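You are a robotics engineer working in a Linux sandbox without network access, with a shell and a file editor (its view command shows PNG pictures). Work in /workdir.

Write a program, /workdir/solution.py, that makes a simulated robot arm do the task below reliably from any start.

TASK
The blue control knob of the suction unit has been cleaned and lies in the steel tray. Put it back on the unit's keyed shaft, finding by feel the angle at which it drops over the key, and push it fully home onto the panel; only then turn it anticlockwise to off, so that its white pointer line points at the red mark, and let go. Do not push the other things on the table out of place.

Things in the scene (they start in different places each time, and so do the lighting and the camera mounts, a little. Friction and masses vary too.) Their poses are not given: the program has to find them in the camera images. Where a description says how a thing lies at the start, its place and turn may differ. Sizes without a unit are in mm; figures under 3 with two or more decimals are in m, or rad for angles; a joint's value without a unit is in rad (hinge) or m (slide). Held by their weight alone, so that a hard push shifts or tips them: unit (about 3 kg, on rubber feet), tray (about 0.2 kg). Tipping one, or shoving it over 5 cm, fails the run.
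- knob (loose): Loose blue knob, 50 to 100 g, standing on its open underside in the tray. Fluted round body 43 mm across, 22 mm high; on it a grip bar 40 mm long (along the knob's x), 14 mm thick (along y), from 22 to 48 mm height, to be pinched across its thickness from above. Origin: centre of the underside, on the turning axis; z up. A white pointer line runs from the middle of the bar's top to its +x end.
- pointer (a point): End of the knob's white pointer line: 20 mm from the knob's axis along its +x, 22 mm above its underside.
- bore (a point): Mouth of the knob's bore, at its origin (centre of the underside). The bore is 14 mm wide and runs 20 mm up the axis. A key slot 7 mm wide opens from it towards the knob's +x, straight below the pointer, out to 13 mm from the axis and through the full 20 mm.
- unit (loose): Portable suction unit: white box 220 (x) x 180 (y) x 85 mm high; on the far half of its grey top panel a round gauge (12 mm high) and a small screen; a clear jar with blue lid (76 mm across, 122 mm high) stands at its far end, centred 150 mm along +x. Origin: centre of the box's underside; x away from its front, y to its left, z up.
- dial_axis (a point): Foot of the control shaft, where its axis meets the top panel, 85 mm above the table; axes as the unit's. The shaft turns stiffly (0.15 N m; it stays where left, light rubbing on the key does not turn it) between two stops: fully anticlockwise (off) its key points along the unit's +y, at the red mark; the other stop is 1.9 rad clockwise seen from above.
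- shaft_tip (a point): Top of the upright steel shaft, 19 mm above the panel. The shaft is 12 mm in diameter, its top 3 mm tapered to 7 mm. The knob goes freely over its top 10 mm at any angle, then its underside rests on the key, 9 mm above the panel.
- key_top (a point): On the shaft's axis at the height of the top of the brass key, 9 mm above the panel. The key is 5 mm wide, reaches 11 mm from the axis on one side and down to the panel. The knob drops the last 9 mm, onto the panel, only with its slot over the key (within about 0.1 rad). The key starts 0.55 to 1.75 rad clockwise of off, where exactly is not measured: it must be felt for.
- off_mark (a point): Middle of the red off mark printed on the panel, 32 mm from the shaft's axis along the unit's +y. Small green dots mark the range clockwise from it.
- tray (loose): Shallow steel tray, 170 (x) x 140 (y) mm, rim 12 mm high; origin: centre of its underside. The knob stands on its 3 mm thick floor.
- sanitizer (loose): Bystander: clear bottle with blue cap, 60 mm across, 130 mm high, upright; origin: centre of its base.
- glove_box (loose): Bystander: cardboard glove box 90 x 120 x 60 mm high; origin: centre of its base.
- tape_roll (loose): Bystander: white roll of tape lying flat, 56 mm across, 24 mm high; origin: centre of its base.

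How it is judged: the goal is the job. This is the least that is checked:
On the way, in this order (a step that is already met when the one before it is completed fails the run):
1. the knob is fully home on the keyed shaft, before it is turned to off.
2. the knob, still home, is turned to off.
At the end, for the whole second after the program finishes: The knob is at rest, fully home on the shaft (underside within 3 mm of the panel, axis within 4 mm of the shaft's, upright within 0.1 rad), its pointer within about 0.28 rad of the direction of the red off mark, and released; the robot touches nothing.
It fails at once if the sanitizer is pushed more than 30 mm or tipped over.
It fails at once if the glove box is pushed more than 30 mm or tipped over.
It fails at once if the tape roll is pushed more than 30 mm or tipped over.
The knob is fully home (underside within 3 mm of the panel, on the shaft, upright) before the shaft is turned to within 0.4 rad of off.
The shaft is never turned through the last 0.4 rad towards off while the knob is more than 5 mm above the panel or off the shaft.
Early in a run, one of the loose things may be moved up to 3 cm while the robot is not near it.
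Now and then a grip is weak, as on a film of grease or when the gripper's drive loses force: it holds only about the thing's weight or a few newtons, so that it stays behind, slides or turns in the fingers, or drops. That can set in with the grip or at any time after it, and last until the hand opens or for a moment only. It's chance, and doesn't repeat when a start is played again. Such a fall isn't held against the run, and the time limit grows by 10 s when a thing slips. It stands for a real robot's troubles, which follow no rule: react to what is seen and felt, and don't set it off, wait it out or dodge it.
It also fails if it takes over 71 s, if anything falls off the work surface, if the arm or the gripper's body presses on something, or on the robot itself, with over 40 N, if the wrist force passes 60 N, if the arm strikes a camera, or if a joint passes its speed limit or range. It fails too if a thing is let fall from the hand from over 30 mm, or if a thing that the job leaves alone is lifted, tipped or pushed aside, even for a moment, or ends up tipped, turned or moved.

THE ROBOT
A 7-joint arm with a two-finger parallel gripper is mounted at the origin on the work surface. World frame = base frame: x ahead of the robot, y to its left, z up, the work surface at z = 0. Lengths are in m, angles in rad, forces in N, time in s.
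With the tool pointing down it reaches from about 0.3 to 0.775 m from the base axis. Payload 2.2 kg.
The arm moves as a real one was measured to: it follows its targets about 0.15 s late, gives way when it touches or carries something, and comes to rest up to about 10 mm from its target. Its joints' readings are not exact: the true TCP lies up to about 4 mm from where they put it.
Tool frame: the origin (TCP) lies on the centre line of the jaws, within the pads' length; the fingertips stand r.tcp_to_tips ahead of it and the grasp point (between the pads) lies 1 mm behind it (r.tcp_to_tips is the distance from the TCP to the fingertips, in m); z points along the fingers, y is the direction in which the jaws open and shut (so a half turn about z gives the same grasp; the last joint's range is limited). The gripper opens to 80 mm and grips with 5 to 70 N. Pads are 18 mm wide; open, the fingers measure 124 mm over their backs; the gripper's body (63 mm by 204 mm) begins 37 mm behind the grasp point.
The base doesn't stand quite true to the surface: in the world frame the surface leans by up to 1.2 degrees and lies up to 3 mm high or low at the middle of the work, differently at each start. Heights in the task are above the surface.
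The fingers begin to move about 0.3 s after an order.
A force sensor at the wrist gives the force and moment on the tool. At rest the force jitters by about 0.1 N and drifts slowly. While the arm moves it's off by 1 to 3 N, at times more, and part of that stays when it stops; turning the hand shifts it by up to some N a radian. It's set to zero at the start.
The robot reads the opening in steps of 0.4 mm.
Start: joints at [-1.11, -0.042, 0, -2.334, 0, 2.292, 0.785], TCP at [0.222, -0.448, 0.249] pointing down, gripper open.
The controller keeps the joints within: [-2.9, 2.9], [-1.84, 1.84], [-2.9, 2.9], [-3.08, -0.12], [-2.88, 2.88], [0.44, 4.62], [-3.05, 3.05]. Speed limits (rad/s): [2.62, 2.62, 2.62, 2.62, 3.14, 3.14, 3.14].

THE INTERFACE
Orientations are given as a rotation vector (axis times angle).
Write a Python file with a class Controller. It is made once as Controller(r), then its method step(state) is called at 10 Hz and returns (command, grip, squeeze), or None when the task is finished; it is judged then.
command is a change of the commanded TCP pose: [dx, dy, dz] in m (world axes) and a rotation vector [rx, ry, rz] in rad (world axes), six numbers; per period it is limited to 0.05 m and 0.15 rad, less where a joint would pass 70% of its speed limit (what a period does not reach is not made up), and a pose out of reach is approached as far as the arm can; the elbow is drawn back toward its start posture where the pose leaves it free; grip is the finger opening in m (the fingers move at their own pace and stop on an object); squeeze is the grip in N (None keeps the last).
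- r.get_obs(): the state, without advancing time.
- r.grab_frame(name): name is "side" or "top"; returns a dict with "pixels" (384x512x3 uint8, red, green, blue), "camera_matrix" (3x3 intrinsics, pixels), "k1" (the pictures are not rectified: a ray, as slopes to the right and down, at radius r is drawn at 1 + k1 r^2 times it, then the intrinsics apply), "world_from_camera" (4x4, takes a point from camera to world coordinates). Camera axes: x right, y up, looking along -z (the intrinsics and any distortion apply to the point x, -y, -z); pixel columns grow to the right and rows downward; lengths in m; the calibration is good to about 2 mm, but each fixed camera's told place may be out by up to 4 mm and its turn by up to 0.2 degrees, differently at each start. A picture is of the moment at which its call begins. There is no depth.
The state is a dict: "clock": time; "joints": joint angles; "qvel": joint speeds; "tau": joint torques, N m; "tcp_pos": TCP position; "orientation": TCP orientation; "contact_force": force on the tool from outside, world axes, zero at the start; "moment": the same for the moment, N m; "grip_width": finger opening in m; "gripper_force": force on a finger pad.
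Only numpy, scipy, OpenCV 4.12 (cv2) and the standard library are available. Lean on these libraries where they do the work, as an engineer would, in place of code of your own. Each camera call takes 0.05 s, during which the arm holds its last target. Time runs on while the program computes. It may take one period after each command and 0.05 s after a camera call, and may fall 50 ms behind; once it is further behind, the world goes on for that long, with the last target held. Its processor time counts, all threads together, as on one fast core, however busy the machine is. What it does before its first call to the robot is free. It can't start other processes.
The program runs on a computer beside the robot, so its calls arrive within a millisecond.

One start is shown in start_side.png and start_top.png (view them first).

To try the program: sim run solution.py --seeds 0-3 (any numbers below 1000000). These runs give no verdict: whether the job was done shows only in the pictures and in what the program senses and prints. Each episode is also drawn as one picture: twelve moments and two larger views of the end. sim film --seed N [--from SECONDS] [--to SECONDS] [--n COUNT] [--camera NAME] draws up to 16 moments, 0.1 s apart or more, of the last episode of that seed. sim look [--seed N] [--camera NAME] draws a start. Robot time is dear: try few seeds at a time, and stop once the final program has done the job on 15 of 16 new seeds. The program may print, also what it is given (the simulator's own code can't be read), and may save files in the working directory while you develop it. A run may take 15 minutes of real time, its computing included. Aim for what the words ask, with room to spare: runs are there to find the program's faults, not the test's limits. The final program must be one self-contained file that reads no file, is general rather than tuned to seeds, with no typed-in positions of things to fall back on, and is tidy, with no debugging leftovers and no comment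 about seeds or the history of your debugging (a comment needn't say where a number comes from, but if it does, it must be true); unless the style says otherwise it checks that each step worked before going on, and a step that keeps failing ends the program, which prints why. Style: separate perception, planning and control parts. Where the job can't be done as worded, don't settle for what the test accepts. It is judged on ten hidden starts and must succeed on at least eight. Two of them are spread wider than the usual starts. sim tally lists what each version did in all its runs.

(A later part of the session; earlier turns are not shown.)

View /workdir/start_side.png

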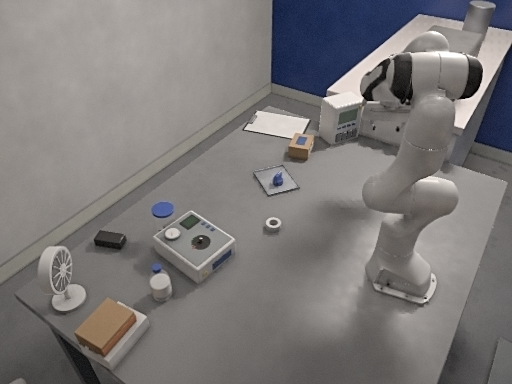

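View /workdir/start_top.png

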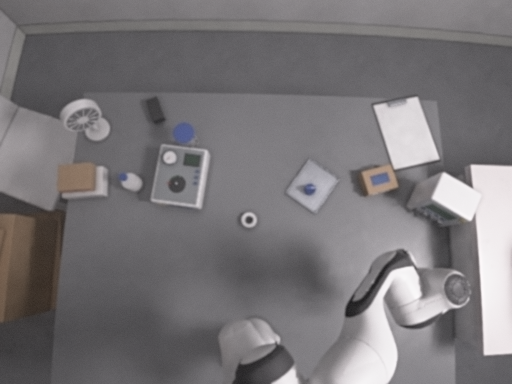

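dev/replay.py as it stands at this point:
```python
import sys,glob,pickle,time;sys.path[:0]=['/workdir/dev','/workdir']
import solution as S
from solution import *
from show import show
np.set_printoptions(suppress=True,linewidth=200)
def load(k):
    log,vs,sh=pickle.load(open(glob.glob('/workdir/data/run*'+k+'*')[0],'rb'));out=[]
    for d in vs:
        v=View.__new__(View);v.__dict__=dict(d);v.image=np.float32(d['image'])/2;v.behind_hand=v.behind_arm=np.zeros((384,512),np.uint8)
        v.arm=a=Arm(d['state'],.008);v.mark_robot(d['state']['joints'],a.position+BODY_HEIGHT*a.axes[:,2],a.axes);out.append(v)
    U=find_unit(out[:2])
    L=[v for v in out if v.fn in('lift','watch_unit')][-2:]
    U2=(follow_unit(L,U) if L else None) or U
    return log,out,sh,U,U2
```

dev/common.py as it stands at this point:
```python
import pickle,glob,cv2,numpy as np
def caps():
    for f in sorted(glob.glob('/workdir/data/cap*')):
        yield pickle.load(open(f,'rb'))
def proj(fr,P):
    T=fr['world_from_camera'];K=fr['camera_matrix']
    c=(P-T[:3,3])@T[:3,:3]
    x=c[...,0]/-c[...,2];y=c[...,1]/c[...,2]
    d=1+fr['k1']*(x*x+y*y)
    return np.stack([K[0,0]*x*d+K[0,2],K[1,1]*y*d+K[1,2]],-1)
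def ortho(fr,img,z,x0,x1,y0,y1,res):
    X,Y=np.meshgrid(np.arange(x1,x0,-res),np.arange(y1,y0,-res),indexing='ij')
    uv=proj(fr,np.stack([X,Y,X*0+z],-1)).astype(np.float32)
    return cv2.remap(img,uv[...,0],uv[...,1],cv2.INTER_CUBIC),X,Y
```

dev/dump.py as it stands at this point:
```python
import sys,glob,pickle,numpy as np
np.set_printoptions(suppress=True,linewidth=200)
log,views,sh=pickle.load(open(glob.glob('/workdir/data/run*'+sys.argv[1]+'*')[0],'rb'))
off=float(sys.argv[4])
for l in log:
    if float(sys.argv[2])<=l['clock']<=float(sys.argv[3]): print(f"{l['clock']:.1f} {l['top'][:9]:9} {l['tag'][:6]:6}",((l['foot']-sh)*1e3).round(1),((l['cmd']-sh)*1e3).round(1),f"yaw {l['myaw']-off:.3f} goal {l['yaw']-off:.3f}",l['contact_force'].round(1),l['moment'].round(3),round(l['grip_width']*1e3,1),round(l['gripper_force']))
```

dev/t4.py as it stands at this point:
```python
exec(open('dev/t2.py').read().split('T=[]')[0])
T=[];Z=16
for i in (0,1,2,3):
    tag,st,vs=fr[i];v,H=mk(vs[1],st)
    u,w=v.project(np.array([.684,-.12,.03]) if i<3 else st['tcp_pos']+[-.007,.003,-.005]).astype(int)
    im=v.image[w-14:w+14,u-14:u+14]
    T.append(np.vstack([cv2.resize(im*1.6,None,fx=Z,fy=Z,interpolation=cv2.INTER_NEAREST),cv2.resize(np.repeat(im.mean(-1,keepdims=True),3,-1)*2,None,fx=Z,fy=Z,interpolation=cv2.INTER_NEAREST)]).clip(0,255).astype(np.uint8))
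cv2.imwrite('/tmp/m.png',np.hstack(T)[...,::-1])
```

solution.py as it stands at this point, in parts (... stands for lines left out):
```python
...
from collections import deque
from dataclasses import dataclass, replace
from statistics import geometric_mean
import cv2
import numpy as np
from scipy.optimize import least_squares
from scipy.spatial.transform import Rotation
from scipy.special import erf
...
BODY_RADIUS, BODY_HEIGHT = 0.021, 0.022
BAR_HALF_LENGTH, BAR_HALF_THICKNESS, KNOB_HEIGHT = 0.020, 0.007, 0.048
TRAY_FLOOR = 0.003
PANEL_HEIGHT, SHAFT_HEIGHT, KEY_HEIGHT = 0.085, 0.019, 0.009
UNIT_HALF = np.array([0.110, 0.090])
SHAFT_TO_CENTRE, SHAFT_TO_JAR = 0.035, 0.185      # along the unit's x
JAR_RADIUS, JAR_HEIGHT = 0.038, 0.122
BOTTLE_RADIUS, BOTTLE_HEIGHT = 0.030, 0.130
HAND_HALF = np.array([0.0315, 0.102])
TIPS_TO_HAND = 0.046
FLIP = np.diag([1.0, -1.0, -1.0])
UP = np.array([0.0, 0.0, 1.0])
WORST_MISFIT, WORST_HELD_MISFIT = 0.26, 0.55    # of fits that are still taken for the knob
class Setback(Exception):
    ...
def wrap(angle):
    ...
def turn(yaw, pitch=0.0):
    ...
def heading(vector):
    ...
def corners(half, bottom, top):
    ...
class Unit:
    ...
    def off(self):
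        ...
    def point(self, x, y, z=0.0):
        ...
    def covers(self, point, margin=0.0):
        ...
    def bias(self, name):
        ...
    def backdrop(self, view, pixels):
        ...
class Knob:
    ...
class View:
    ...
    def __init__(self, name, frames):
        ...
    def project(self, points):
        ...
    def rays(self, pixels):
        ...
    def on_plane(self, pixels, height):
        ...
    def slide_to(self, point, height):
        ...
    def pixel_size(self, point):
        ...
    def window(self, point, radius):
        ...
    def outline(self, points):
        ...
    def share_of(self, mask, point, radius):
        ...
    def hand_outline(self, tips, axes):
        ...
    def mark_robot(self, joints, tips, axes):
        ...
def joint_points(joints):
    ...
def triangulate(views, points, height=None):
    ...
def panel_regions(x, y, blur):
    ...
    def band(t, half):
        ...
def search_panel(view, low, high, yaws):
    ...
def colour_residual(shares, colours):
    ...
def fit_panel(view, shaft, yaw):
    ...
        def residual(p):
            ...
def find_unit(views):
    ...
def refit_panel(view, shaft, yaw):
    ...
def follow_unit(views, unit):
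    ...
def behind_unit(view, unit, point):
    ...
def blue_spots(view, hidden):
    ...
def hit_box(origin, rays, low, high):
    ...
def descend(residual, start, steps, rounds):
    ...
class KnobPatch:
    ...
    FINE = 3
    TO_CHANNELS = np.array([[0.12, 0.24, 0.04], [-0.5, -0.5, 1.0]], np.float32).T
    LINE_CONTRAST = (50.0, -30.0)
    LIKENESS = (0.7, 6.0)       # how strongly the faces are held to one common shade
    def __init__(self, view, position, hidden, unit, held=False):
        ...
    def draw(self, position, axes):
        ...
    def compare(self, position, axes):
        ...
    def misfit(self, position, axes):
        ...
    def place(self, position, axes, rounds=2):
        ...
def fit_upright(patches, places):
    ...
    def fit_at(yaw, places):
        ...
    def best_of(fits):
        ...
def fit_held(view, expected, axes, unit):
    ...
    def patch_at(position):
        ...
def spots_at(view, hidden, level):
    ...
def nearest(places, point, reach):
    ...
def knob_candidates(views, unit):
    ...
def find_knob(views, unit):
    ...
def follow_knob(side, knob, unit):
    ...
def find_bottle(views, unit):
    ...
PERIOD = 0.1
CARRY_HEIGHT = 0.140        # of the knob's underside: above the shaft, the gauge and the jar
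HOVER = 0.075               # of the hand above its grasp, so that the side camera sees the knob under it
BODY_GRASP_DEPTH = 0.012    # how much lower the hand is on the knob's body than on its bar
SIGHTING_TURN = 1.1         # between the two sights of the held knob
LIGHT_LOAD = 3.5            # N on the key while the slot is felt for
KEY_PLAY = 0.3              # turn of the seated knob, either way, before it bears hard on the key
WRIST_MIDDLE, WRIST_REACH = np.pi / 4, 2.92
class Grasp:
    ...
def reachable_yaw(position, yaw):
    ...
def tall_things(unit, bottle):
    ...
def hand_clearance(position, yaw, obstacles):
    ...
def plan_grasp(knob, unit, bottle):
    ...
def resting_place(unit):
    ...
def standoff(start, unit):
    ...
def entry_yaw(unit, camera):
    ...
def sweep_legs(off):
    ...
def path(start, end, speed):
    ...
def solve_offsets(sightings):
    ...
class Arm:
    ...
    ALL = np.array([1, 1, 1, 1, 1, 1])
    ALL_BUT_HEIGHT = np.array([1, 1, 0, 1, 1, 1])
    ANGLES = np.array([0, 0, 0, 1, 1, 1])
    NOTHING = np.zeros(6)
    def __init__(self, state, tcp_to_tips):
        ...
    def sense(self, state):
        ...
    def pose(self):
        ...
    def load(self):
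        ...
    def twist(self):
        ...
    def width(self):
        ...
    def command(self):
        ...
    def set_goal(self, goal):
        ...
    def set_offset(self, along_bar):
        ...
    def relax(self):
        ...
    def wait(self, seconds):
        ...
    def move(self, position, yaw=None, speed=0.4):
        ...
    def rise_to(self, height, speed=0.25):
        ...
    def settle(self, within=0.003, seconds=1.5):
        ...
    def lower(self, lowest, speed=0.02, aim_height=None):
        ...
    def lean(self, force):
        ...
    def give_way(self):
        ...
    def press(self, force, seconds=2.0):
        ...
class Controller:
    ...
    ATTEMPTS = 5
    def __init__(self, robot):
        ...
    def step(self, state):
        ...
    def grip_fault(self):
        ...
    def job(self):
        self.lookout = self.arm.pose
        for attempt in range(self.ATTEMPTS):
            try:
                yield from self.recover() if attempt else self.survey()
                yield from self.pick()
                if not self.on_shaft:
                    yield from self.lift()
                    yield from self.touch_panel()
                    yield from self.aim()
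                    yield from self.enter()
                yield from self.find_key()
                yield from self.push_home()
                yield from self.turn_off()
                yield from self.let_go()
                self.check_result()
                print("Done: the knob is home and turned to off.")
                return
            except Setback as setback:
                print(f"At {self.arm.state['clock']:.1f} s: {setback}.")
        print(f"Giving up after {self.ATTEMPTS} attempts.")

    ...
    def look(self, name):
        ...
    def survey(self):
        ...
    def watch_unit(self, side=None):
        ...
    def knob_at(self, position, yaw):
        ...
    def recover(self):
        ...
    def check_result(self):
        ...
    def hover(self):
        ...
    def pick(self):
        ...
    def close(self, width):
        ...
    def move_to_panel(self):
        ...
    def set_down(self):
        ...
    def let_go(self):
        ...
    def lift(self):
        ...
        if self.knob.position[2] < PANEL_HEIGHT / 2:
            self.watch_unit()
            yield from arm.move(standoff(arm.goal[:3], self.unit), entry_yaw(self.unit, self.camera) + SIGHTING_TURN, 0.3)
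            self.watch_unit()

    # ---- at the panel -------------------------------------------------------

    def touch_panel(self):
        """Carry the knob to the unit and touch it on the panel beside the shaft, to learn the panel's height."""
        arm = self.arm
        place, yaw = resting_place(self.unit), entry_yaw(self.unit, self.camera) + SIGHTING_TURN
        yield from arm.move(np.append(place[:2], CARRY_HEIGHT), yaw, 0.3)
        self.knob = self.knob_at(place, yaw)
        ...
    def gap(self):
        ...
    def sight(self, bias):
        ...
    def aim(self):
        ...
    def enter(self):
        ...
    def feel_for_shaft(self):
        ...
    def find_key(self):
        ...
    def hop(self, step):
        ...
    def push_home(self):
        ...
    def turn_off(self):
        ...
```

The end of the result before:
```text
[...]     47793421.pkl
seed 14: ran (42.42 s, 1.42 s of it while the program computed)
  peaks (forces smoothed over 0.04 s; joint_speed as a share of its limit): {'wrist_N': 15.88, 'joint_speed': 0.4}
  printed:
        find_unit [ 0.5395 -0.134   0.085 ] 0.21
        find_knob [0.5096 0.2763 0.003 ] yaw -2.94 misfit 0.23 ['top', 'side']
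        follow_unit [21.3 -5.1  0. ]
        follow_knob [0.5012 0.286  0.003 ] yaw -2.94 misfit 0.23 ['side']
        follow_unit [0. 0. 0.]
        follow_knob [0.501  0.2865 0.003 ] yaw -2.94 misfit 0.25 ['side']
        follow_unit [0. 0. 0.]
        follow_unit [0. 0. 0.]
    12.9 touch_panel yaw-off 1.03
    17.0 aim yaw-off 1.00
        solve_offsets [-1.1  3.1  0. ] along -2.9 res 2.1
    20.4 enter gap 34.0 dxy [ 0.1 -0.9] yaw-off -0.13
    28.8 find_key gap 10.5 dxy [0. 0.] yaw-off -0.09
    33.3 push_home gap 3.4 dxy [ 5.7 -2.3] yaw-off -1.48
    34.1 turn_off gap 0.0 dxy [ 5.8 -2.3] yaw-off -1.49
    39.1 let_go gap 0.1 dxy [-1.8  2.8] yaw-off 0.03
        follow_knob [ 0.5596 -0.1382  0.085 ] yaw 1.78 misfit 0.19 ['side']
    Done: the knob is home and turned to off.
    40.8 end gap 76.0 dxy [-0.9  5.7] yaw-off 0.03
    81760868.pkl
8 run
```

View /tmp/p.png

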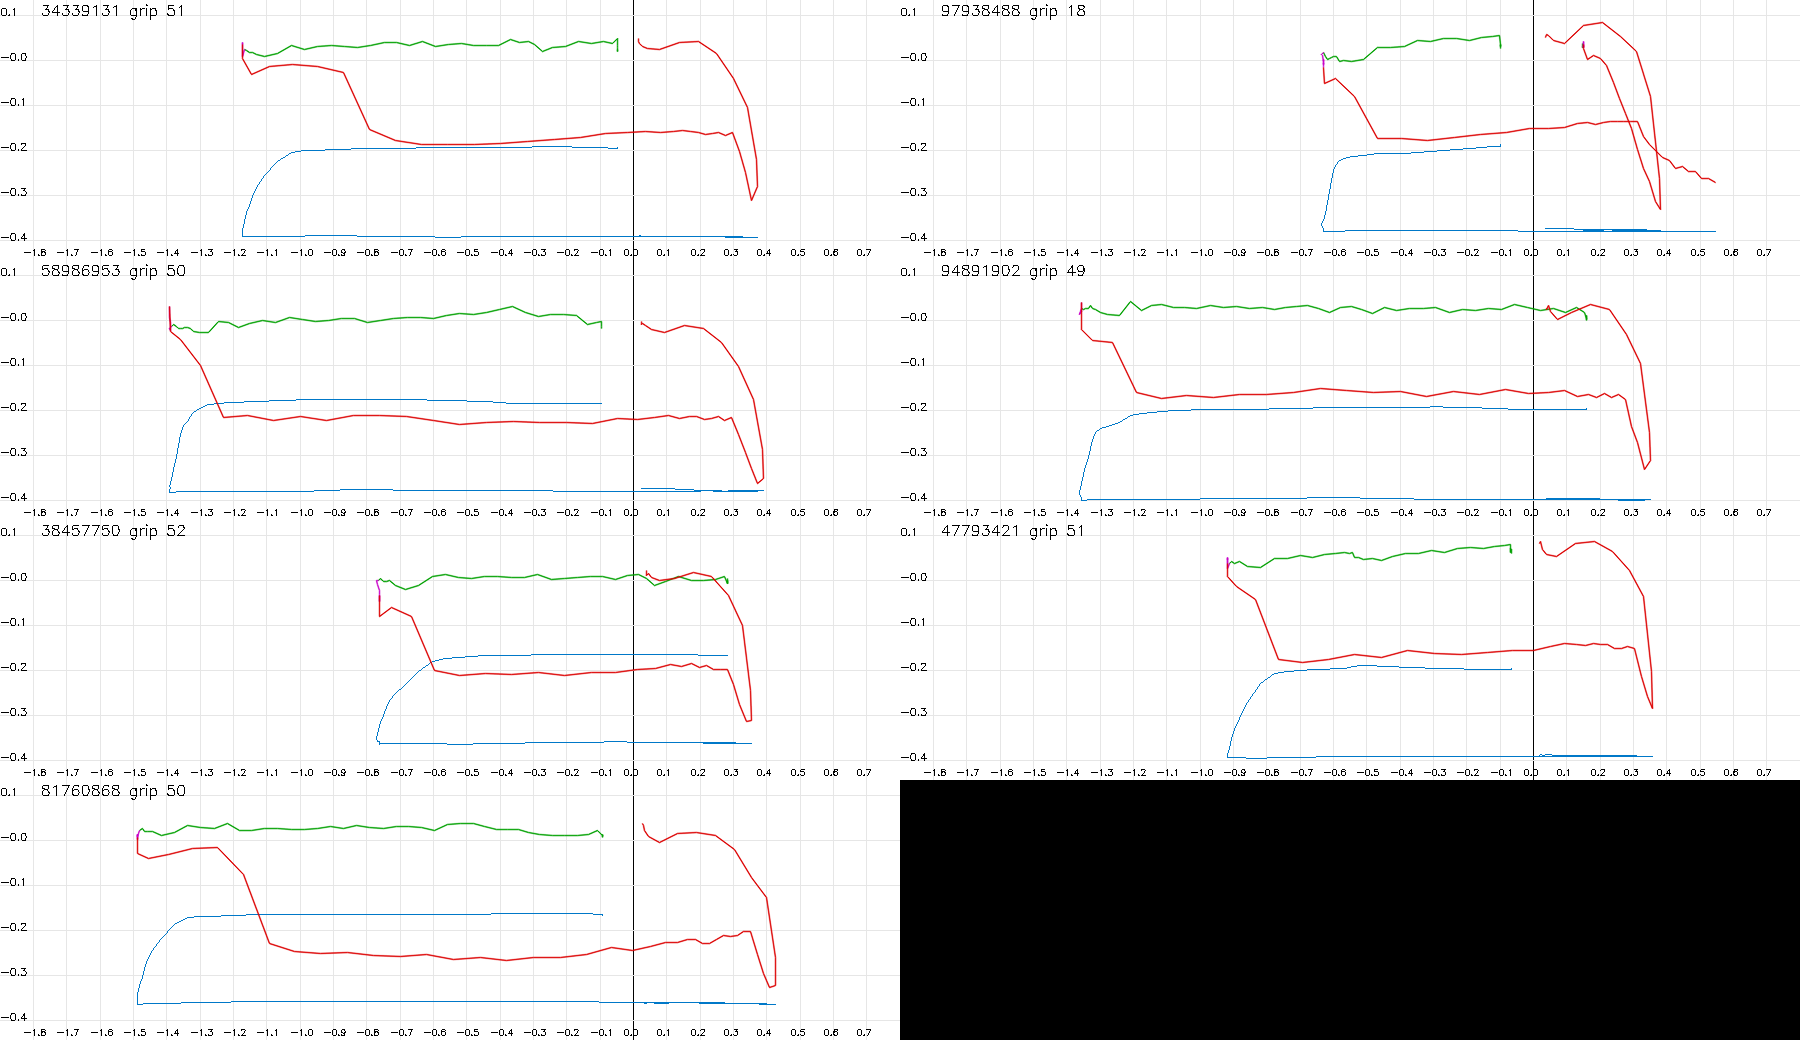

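```bash
cd /workdir; ls -t data/run* | head -8; cat > dev/t10.py <<'E'
from replay import *
T=[]
for k in sys.argv[1:]:
    log,V,sh,U0,U=load(k)
    G=[v for v in V if v.fn=='sight']
    for a,b in list(zip(G[::2],G[1::2])):
        t=a.state['clock'];panel=[l for l in log if l['top']=='touch_panel' and l['clock']<t][-1]['foot'][2]
        L=[l for l in log if l['clock']>t];i=[j for j,l in enumerate(L) if l['top']=='enter'][0];j=i
        while L[j]['top']=='enter':j+=1
        E=L[i:j];tip=[l for l in E if l['foot'][2]-panel<.0205][0]
        az=turn(heading(a.origin-U.shaft))
        print(k,'aim->final (to cam, across)',((E[-1]['foot']-E[0]['cmd'])@az*1e3).round(1)[:2],'err at tip',((tip['foot']-E[0]['cmd'])@az*1e3).round(1)[:2],'dur',len(E),'tilt',b.arm.axes[:2,2].round(3),'w',b.state['grip_width'])
        bias=U.bias('side')
        for v in (a,b):
            e=v.arm.position+(PANEL_HEIGHT-panel)*UP
            p,m=fit_held(v,e+bias,v.arm.axes,U);bias=p-e
            q=KnobPatch(v,p,v.hand_outline(p+BODY_HEIGHT*v.arm.axes[:,2],v.arm.axes),U,True);w=v.window(p+.022*UP,.046)
            print('   ',(bias@az*1e3).round(1)[:2],round(m,2),'speed',np.abs(v.state['qvel']).max().round(2))
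            T.append(np.vstack([cv2.resize(v.image[w][...,::-1]*1.5,(180,180),interpolation=cv2.INTER_NEAREST).clip(0,255).astype(np.uint8),cv2.cvtColor(show(q,p,v.arm.axes,180),cv2.COLOR_GRAY2BGR)]))
cv2.imwrite('/tmp/m.png',np.hstack(T[:10]))
E
K=$(ls data/run* | tail -8 | sed 's/.*\(........\).pkl/\1/' | grep -v -e 34339131 -e 97938488 -e 58986953 -e 94891902 -e 38457750 -e 47793421 -e 81760868); echo $K
python3 dev/t10.py 38457750 $K 81760868 58986953 34339131 97938488 94891902 47793421 88100318 85759321 85687399
```

View /tmp/m.png

```text
data/run1799216984780677278.pkl
data/run1799216983338457750.pkl
data/run1799217006281760868.pkl
data/run1799216984947793421.pkl
data/run1799216935597938488.pkl
data/run1799216935494891902.pkl
data/run1799216935658986953.pkl
data/run1799216935734339131.pkl
80677278
38457750 aim->final (to cam, across) [3.5 2.6] err at tip [0.4 0.3] dur 83 tilt [-0.002  0.001] w 0.013608
    [ 7.2 -1.9] 0.23 speed 0.04
    [10.6 -0.4] 0.24 speed 0.05
80677278 aim->final (to cam, across) [-17.9  -7.1] err at tip [1.  0.7] dur 112 tilt [0.003 0.005] w 0.013608
    [ 9.9 -3.7] 0.16 speed 0.03
    [ 9.  -6.3] 0.13 speed 0.01
80677278 aim->final (to cam, across) [4.6 4.7] err at tip [-0.1 -0.1] dur 100 tilt [0.003 0.007] w 0.013608
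    [ 2.8 -5.9] 0.23 speed 0.03
    [ 3.3 -3. ] 0.14 speed 0.01
81760868 aim->final (to cam, across) [4.4 0.3] err at tip [-0.1  0.2] dur 84 tilt [0.003 0.008] w 0.013986
    [ 2.2 -2.5] 0.32 speed 0.05
    [ 1.  -0.1] 0.28 speed 0.01
58986953 aim->final (to cam, across) [-0.5  0.1] err at tip [-0.1  0.1] dur 31 tilt [ 0.001 -0.001] w 0.013608
    [24.1 -8.1] 0.35 speed 0.03
    [25.8 -6.4] 0.25 speed 0.01
34339131 aim->final (to cam, across) [-0.5 -0.7] err at tip [0.2 0.1] dur 31 tilt [0.003 0.002] w 0.013608
    [ 8.8 -3.8] 0.44 speed 0.03
    [ 8.9 -2.7] 0.29 speed 0.01
97938488 aim->final (to cam, across) [0.8 1.6] err at tip [0.5 0.7] dur 30 tilt [ 0. -0.] w 0.013986
    [6.3 6.9] 0.25 speed 0.04
    [7.2 5.8] 0.24 speed 0.01
94891902 aim->final (to cam, across) [ 0.7 -0. ] err at tip [0.1 0.2] dur 30 tilt [-0.002  0.001] w 0.013986
    [14.2 -0.9] 0.26 speed 0.05
    [13.9 -0.7] 0.15 speed 0.02
47793421 aim->final (to cam, across) [1.  0.3] err at tip [ 0.2 -0.3] dur 30 tilt [0.005 0.008] w 0.013608
    [11.6 -0.5] 0.32 speed 0.03
    [11.8  3.9] 0.27 speed 0.01
88100318 aim->final (to cam, across) [0.5 0.9] err at tip [-0.1  0.2] dur 25 tilt [-0.003  0.003] w 0.013608
    [12.3  1.7] 0.19 speed 0.04
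    [12.7 -0.2] 0.21 speed 0.0
85759321 aim->final (to cam, across) [0.1 1. ] err at tip [-0.4 -0. ] dur 28 tilt [0.003 0.007] w 0.013608
    [14.2 -2.1] 0.3 speed 0.03
    [15.3  0.5] 0.22 speed 0.01
85687399 aim->final (to cam, across) [0.9 0.5] err at tip [0.3 0.7] dur 28 tilt [-0.004  0.002] w 0.013986
    [ 1.3 -0.3] 0.23 speed 0.03
    [ 1.3 -0.3] 0.15 speed 0.05
```

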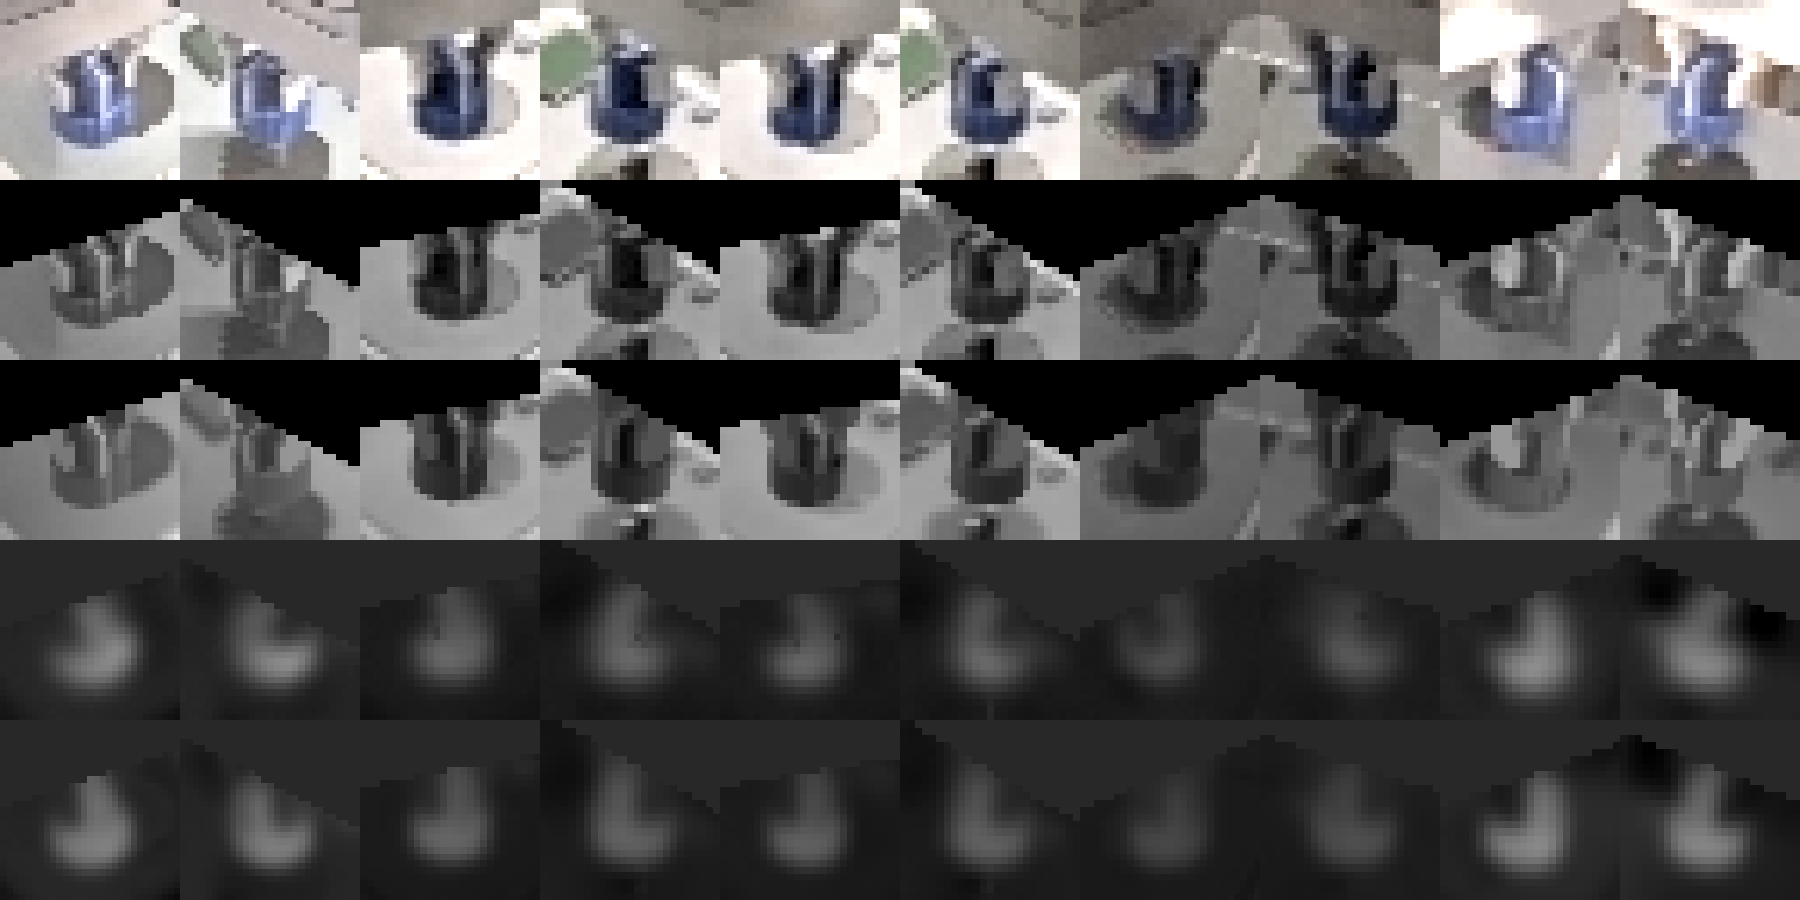

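```bash
cd /workdir; cat > dev/t11.py <<'E'
from replay import *
from common import caps
pairs=[]
for st,fr in caps(): pairs.append([View(n,fr[n]) for n in('top','side')])
pairs.append(load('81760868')[1][:2])
res=[];T=[]
for V in pairs:
    U=find_unit(V);out=[]
    for v in V:
        sh=U.seen_at[v.name];w=v.window(sh+turn(U.yaw)[:,0]*.035,.15)
        g=v.on_plane(np.stack(np.mgrid[w][::-1],-1).reshape(-1,2),.085);C=v.image[w].reshape(-1,3)
        x,y,_=1000*((g-sh)@turn(U.yaw)).T;par=((v.slide_to(sh+.001*UP,.085)-sh)@turn(U.yaw))[:2]*1000
        blur=1000*v.pixel_size(sh)*(1.3 if v.name=='top' else .9)
        def part(use,cols):
            for l in(0,10,19): use=use&(np.hypot(x-l*par[0],y-l*par[1])>11)
            X,Y,c=x[use],y[use],C[use]
            f=least_squares(lambda p:colour_residual(np.c_[X*0+1,X/100,Y/100,panel_regions(X-p[0],Y-p[1],blur)[:,cols]],c),[0,0],loss='soft_l1',f_scale=6)
            return f.x
        d=part(np.hypot(x,y)<44,[0,4,5]);s=part((abs(x-96)<33)&(abs(y+40)<37),[1,2]);b=part((abs(x-34)<33)&(abs(y+63)<13)&(np.hypot(x,y)>40),[3])
        out.append(np.r_[d,s-d,b-d,par])
    res.append(out);print(np.round(out,1).tolist())
    v=V[1];w=v.window(U.seen_at['side']+turn(U.yaw)[:,0]*.035,.12);T.append(cv2.resize(v.image[w][...,::-1].astype(np.uint8),(360,360),interpolation=cv2.INTER_NEAREST))
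print(np.median(res,0).round(2))
cv2.imwrite('/tmp/m.png',np.vstack([np.hstack(T[i:i+5]) for i in(0,5,10)]))
E
python3 dev/t11.py; python3 dev/dump.py 80677278 22 31.4 1.37 | awk 'NR%3==0' | cut -c1-130
```

View /tmp/m.png

```text
[[0.4, -0.2, -0.3, 0.3, 0.0, 1.4, 0.1, -0.2], [-0.5, 0.1, 0.4, -1.5, 0.3, 1.2, 0.3, -1.2]]
[[0.2, -0.3, 0.3, 0.6, -0.6, 1.1, 0.1, 0.3], [-2.2, 0.0, 2.6, -1.3, 0.4, 1.0, 0.8, -0.5]]
[[0.2, -0.3, 0.1, 0.3, -0.3, 2.1, 0.3, -0.2], [-1.7, 0.0, 2.4, -1.9, -0.1, 1.4, 0.9, -1.0]]
[[-0.5, 0.0, 1.3, -0.1, 1.0, 0.4, 0.3, -0.1], [-4.7, 2.5, 5.8, -6.2, 3.3, -2.4, 0.7, -1.1]]
[[-0.1, -0.3, 0.7, 0.6, -0.7, 1.2, 0.3, 0.3], [-2.3, -0.1, 3.4, -1.5, 0.2, 1.1, 0.9, -0.5]]
[[0.6, -0.5, -0.8, 0.9, -0.7, 1.7, 0.1, 0.3], [-1.3, 0.5, 1.9, -0.5, 2.9, 1.7, 0.8, -0.4]]
[[0.3, -0.4, -0.1, 0.5, -0.6, 1.3, 0.2, 0.3], [-1.7, 0.2, 2.0, -2.0, 0.7, 0.5, 0.7, -0.6]]
[[0.1, -0.2, -0.1, 0.0, -0.9, 1.3, 0.2, 0.1], [-1.1, 0.4, 1.0, -2.3, 0.6, 1.5, 0.4, -0.9]]
[[0.0, -0.1, 0.3, 0.0, 0.2, 0.8, 0.2, -0.3], [-0.5, 0.1, 0.5, -1.3, 0.7, 1.2, 0.4, -1.3]]
[[0.1, -0.3, 0.0, -0.1, -0.4, 1.0, 0.2, -0.1], [-2.4, 0.4, 4.2, -2.7, 0.9, 0.6, 0.8, -1.0]]
[[-0.3, -0.3, 1.0, 0.1, -0.0, 1.3, 0.2, -0.1], [-6.3, 0.9, 5.7, -4.5, 3.3, -1.1, 0.9, -1.0]]
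[[0.5, -0.5, -0.4, 0.9, -0.5, 1.8, 0.2, 0.2], [-3.0, 0.7, 4.7, -2.8, 2.0, 0.3, 0.9, -0.6]]
[[0.2, -0.3, -0.1, 0.5, -0.4, 1.1, 0.2, 0.1], [-1.0, -0.1, 1.1, -0.6, -0.2, 2.1, 0.8, -0.7]]
[[0.1, -0.2, 0.3, 0.1, -0.1, 0.9, 0.2, -0.2], [-1.5, -0.0, 1.8, -1.4, 0.7, 0.9, 0.8, -1.1]]
[[-0.6, -0.1, 1.5, -0.3, 0.5, 1.2, 0.2, -0.2], [-2.7, 1.2, 3.0, -4.6, 1.1, -1.4, 0.5, -1.2]]
[[ 0.13 -0.26  0.09  0.29 -0.37  1.18  0.18 -0.09]
 [-1.74  0.22  2.43 -1.94  0.74  1.04  0.79 -1.  ]]
22.3 enter     press  [ 6.8 -3.  20. ] [ 7.5 -3.3  8.6] yaw 0.009 goal 0.010 [-0.5  0.4  4.1] [ 0.073  0.415 -0.01 ] 13.6 50
22.6 enter     press  [ 6.8 -3.  19.8] [ 7.5 -3.3  7.1] yaw 0.009 goal 0.010 [-1.   0.4  7.2] [ 0.14   0.648 -0.003] 13.6 50
22.9 enter     feel_f [ 7.6 -3.  19.9] [10.  -1.1  9. ] yaw 0.009 goal 0.010 [-0.9 -0.2  5.8] [ 0.011  0.642 -0.002] 13.6 50
23.2 enter     feel_f [ 9.9 -2.4 20.1] [6.7 0.4 9.8] yaw 0.012 goal 0.010 [-0.7 -1.4  5.4] [-0.312  0.38   0.008] 13.6 50
23.5 enter     feel_f [ 9.9 -2.4 20.1] [ 3.4 -2.2 10.2] yaw 0.012 goal 0.010 [ 0.3 -0.4  5.3] [-0.086  0.207  0.004] 13.6 50
23.8 enter     feel_f [ 9.6 -3.1 20.1] [ 4.3 -6.8 10.7] yaw 0.010 goal 0.010 [1.3 1.1 5.2] [ 0.308  0.017 -0.027] 13.6 50
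24.1 enter     feel_f [ 8.  -7.2 20. ] [ 9.2 -8.3 10. ] yaw 0.007 goal 0.010 [0.8 1.  3.8] [ 0.213  0.058 -0.023] 13.6 50
24.4 enter     feel_f [ 9.5 -7.5 20.1] [13.2 -4.2  9.5] yaw 0.008 goal 0.010 [-0.5 -0.4  4.6] [-0.023  0.491  0.003] 13.6 50
24.7 enter     feel_f [13.6 -5.1 20.2] [11.3  1.6 10. ] yaw 0.015 goal 0.010 [ 0.2 -1.4  5.5] [-0.328  0.339  0.01 ] 13.6 50
25.0 enter     feel_f [14.6 -2.3 20.2] [ 4.8  2.8 11.2] yaw 0.021 goal 0.010 [ 0.1 -1.4  6.5] [-0.457  0.337  0.015] 13.6 50
25.3 enter     feel_f [14.4 -2.4 20. ] [ 0.4 -2.8 13.8] yaw 0.020 goal 0.010 [ 2.4 -0.2  8.1] [-0.095 -0.224 -0.01 ] 13.6 50
25.6 enter     feel_f [11.7 -5.3 20.1] [ 3.5 -9.8 15.6] yaw 0.013 goal 0.010 [1.8 1.1 6.5] [ 0.332  0.009 -0.03 ] 13.6 50
25.9 enter     feel_f [ 10.1 -10.   20.2] [ 11.6 -10.3  14.6] yaw 0.007 goal 0.010 [0.7 0.8 1.8] [ 0.09   0.125 -0.024] 13.6 50
26.2 enter     feel_f [ 12.7 -10.2  20.3] [16.1 -3.  10.7] yaw 0.009 goal 0.010 [ 0.7 -0.8  2.2] [-0.078  0.269 -0.004] 13.6 50
26.5 enter     feel_f [17.2 -5.1 20.3] [11.5  4.8 10.4] yaw 0.020 goal 0.010 [ 0.  -1.7  5.3] [-0.347  0.345  0.017] 13.6 50
26.8 enter     feel_f [17.9 -2.2 20. ] [ 1.9  4.5 13. ] yaw 0.026 goal 0.010 [ 1.4 -2.9  9.7] [-0.642  0.096  0.024] 13.6 50
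27.1 enter     feel_f [13.4 -0.6 20.2] [-2.4 -4.6 15.5] yaw 0.026 goal 0.010 [ 2.5 -0.5  6.6] [-0.095 -0.232 -0.005] 13.6 50
27.4 enter     feel_f [ 7.4 -6.3 20. ] [  3.8 -13.2  15.3] yaw 0.012 goal 0.010 [1.1 0.7 3.1] [ 0.2    0.084 -0.019] 13.6 50
27.7 enter     feel_f [  6.8 -11.7  20.4] [ 14.8 -11.6  11.3] yaw 0.007 goal 0.010 [ 0.3  0.2 -0.3] [-0.02   0.131 -0.006] 13.6 50
28.0 enter     feel_f [ 15.9 -12.5  20.2] [18.7 -0.7 10.2] yaw 0.012 goal 0.010 [-0.9 -1.9  5.1] [-0.161  0.436  0.017] 13.6 50
28.3 enter     feel_f [21.2 -3.2 19.9] [10.6  8.2 10.1] yaw 0.030 goal 0.010 [ 0.6 -1.7  5.5] [-0.346  0.255  0.017] 13.6 50
28.6 enter     feel_f [20.5  0.2 19.6] [-1.6  5.2 14.1] yaw 0.031 goal 0.010 [ 3.1 -1.8  9.5] [-0.291 -0.354  0.004] 13.6 51
28.9 enter     feel_f [ 9.2  1.9 20.2] [-4.7 -7.5 15.9] yaw 0.027 goal 0.010 [1.7 1.  5.2] [ 0.109 -0.115 -0.013] 13.6 50
29.2 enter     feel_f [ 1.4 -9.4 19.2] [  5.4 -16.5  13.6] yaw 0.008 goal 0.010 [-0.3  0.6  3.4] [ 0.234  0.21  -0.001] 13.6 51
29.5 enter     feel_f [  7.3 -15.   20. ] [ 18.5 -11.7  10.1] yaw 0.007 goal 0.010 [-1.5  0.3  3.2] [0.123 0.397 0.012] 13.6 50
29.8 enter     press  [ 20.  -13.   19.7] [ 16.5 -15.8   7.7] yaw 0.020 goal 0.010 [ 1.7 -0.3  1. ] [-0.073 -0.159 -0.03 ] 13.6 50
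30.1 enter     press  [ 21.7 -14.6  15.8] [ 16.5 -15.8   4.4] yaw 0.018 goal 0.010 [ 4.3 -0.8  0.6] [-0.185 -0.709 -0.06 ] 13.6 50
30.4 enter     press  [ 22.1 -14.9  11. ] [ 16.5 -15.8  -0.5] yaw 0.018 goal 0.010 [ 4.1 -1.2  0.9] [-0.2   -0.704 -0.057] 13.6 50
30.7 enter     press  [ 22.3 -15.3   6.6] [ 16.5 -15.8  -5.2] yaw 0.017 goal 0.010 [ 4.3 -0.9  0.7] [-0.277 -0.708 -0.058] 13.6 50
31.0 enter     press  [ 22.5 -15.4   2.7] [ 16.5 -15.8  -8.1] yaw 0.017 goal 0.010 [1.  0.5 6.9] [ 0.068 -0.101 -0.034] 13.6 50
31.3 recover   move   [ 22.5 -15.5   2.7] [ 22.5 -15.5   5.7] yaw 0.017 goal 0.017 [1.  0.5 6.4] [ 0.025 -0.099 -0.044] 13.6 50
```

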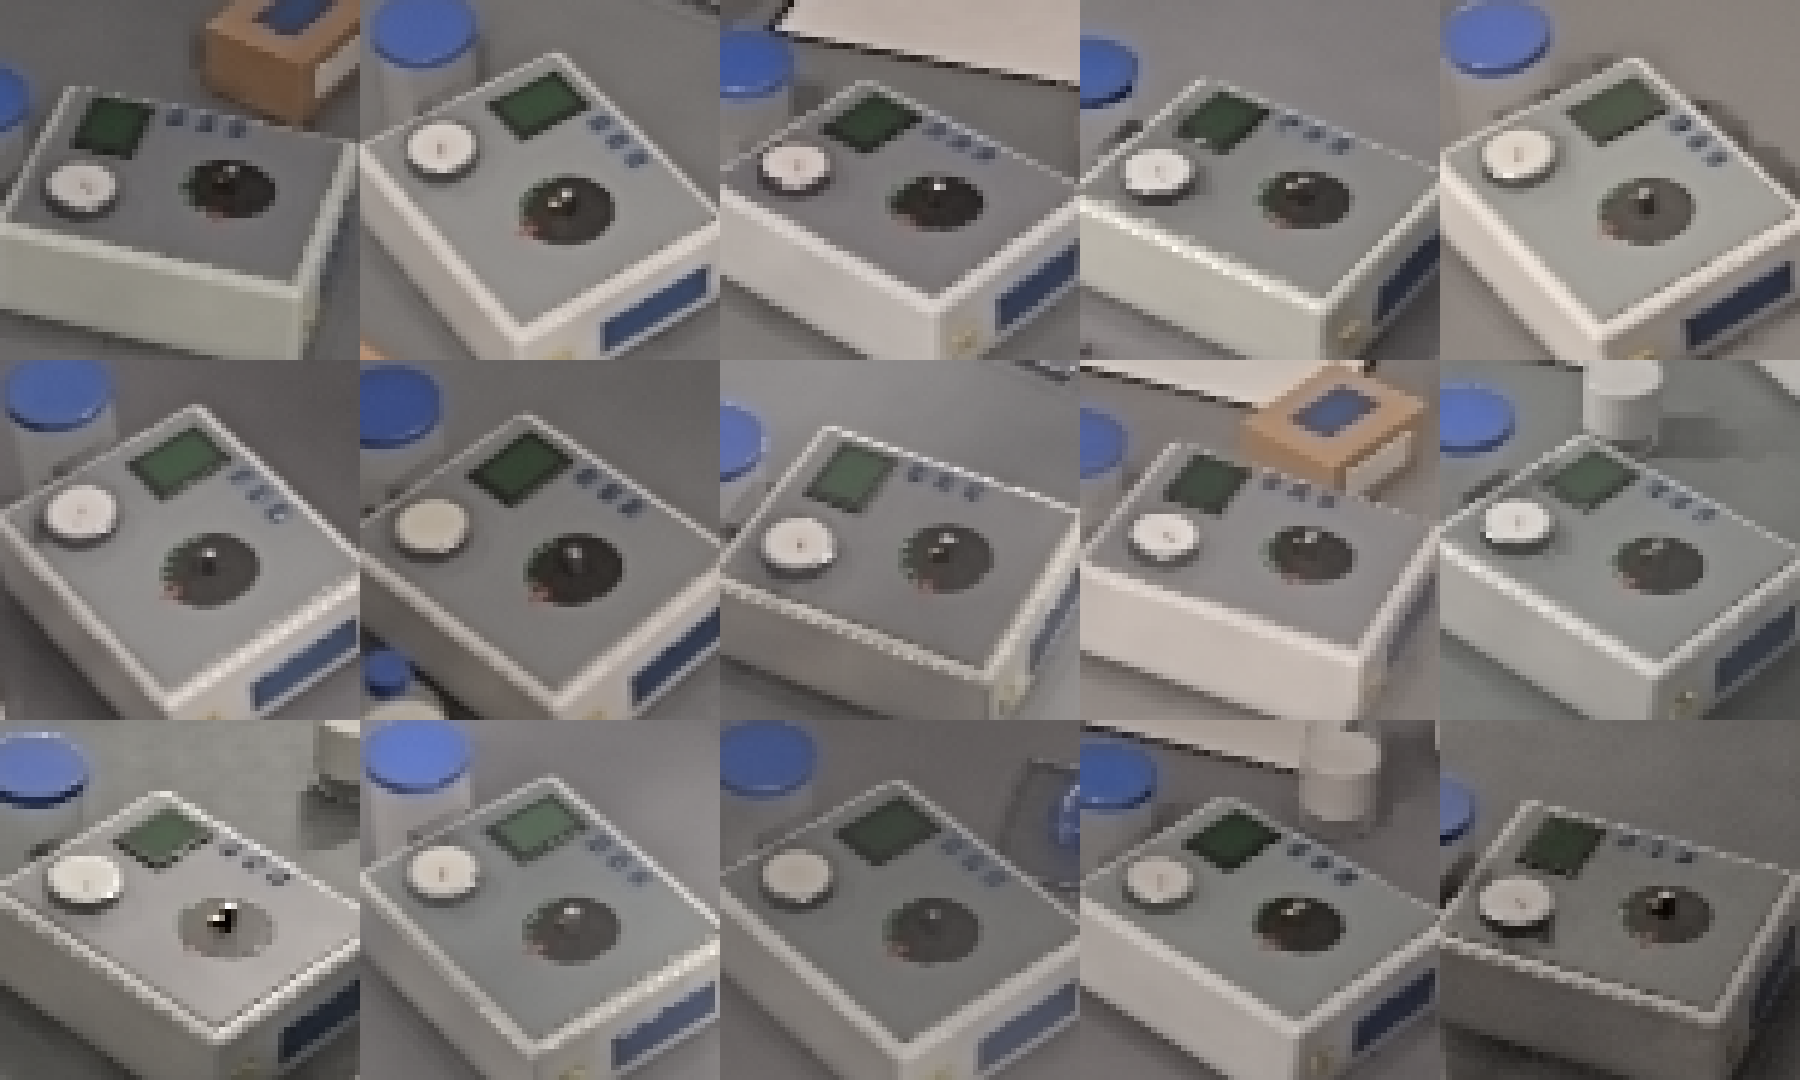

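```bash
cd /workdir; cat > dev/t12.py <<'E'
from replay import *
T=[]
def cm(q,p,A):
    r=q.compare(p,A).reshape(2,-1);pl=colour_residual(q.ground*q.weights[:,None],q.channels).reshape(-1,2)
    return ((r**2).sum(1)/(pl**2).sum(0)).round(2)
for k in sys.argv[1:]:
    log,V,sh,U0,U=load(k);kn=find_knob(V[:2],U0)
    for v in V[:2]+[v for v in V if v.fn=='hover'][:1]+[v for v in V if v.fn=='check_result'][:1]:
        f=kn if v.fn=='survey' else follow_knob(v,kn if v.fn=='hover' else Knob(U.shaft,U.off,{'side':U.seen_at['side']},0),U)
        p=f.seen_at[v.name];q=KnobPatch(v,p,v.behind_hand,U);w=v.window(p+.022*UP,.046);print(k,v.fn,p.round(4),cm(q,p,turn(f.yaw)))
        T.append(np.vstack([cv2.resize(v.image[w][...,::-1]*1.5,(150,150),interpolation=cv2.INTER_NEAREST).clip(0,255).astype(np.uint8),cv2.cvtColor(show(q,p,turn(f.yaw),150),cv2.COLOR_GRAY2BGR)]))
cv2.imwrite('/tmp/m.png',np.hstack(T))
E
python3 dev/t12.py 81760868 97938488 58986953
```

View /tmp/m.png

```text
81760868 survey [0.5095 0.2762 0.003 ] [0.29 0.04]
81760868 survey [0.5096 0.2763 0.003 ] [0.35 0.05]
81760868 hover [0.5012 0.2861 0.003 ] [0.27 0.17]
81760868 check_result [ 0.5614 -0.1389  0.085 ] [0.32 0.05]
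97938488 survey [ 0.6264 -0.2219  0.003 ] [0.15 0.06]
97938488 survey [ 0.6215 -0.2252  0.003 ] [0.27 0.08]
97938488 hover [ 0.6221 -0.2249  0.003 ] [0.34 0.07]
97938488 check_result [0.5019 0.1341 0.085 ] [0.54 0.08]
58986953 survey [0.6716 0.1892 0.003 ] [0.2  0.02]
58986953 survey [0.6595 0.2049 0.003 ] [0.43 0.03]
58986953 hover [0.6594 0.2051 0.003 ] [0.35 0.03]
58986953 check_result [ 0.5264 -0.2492  0.085 ] [0.51 0.13]
```

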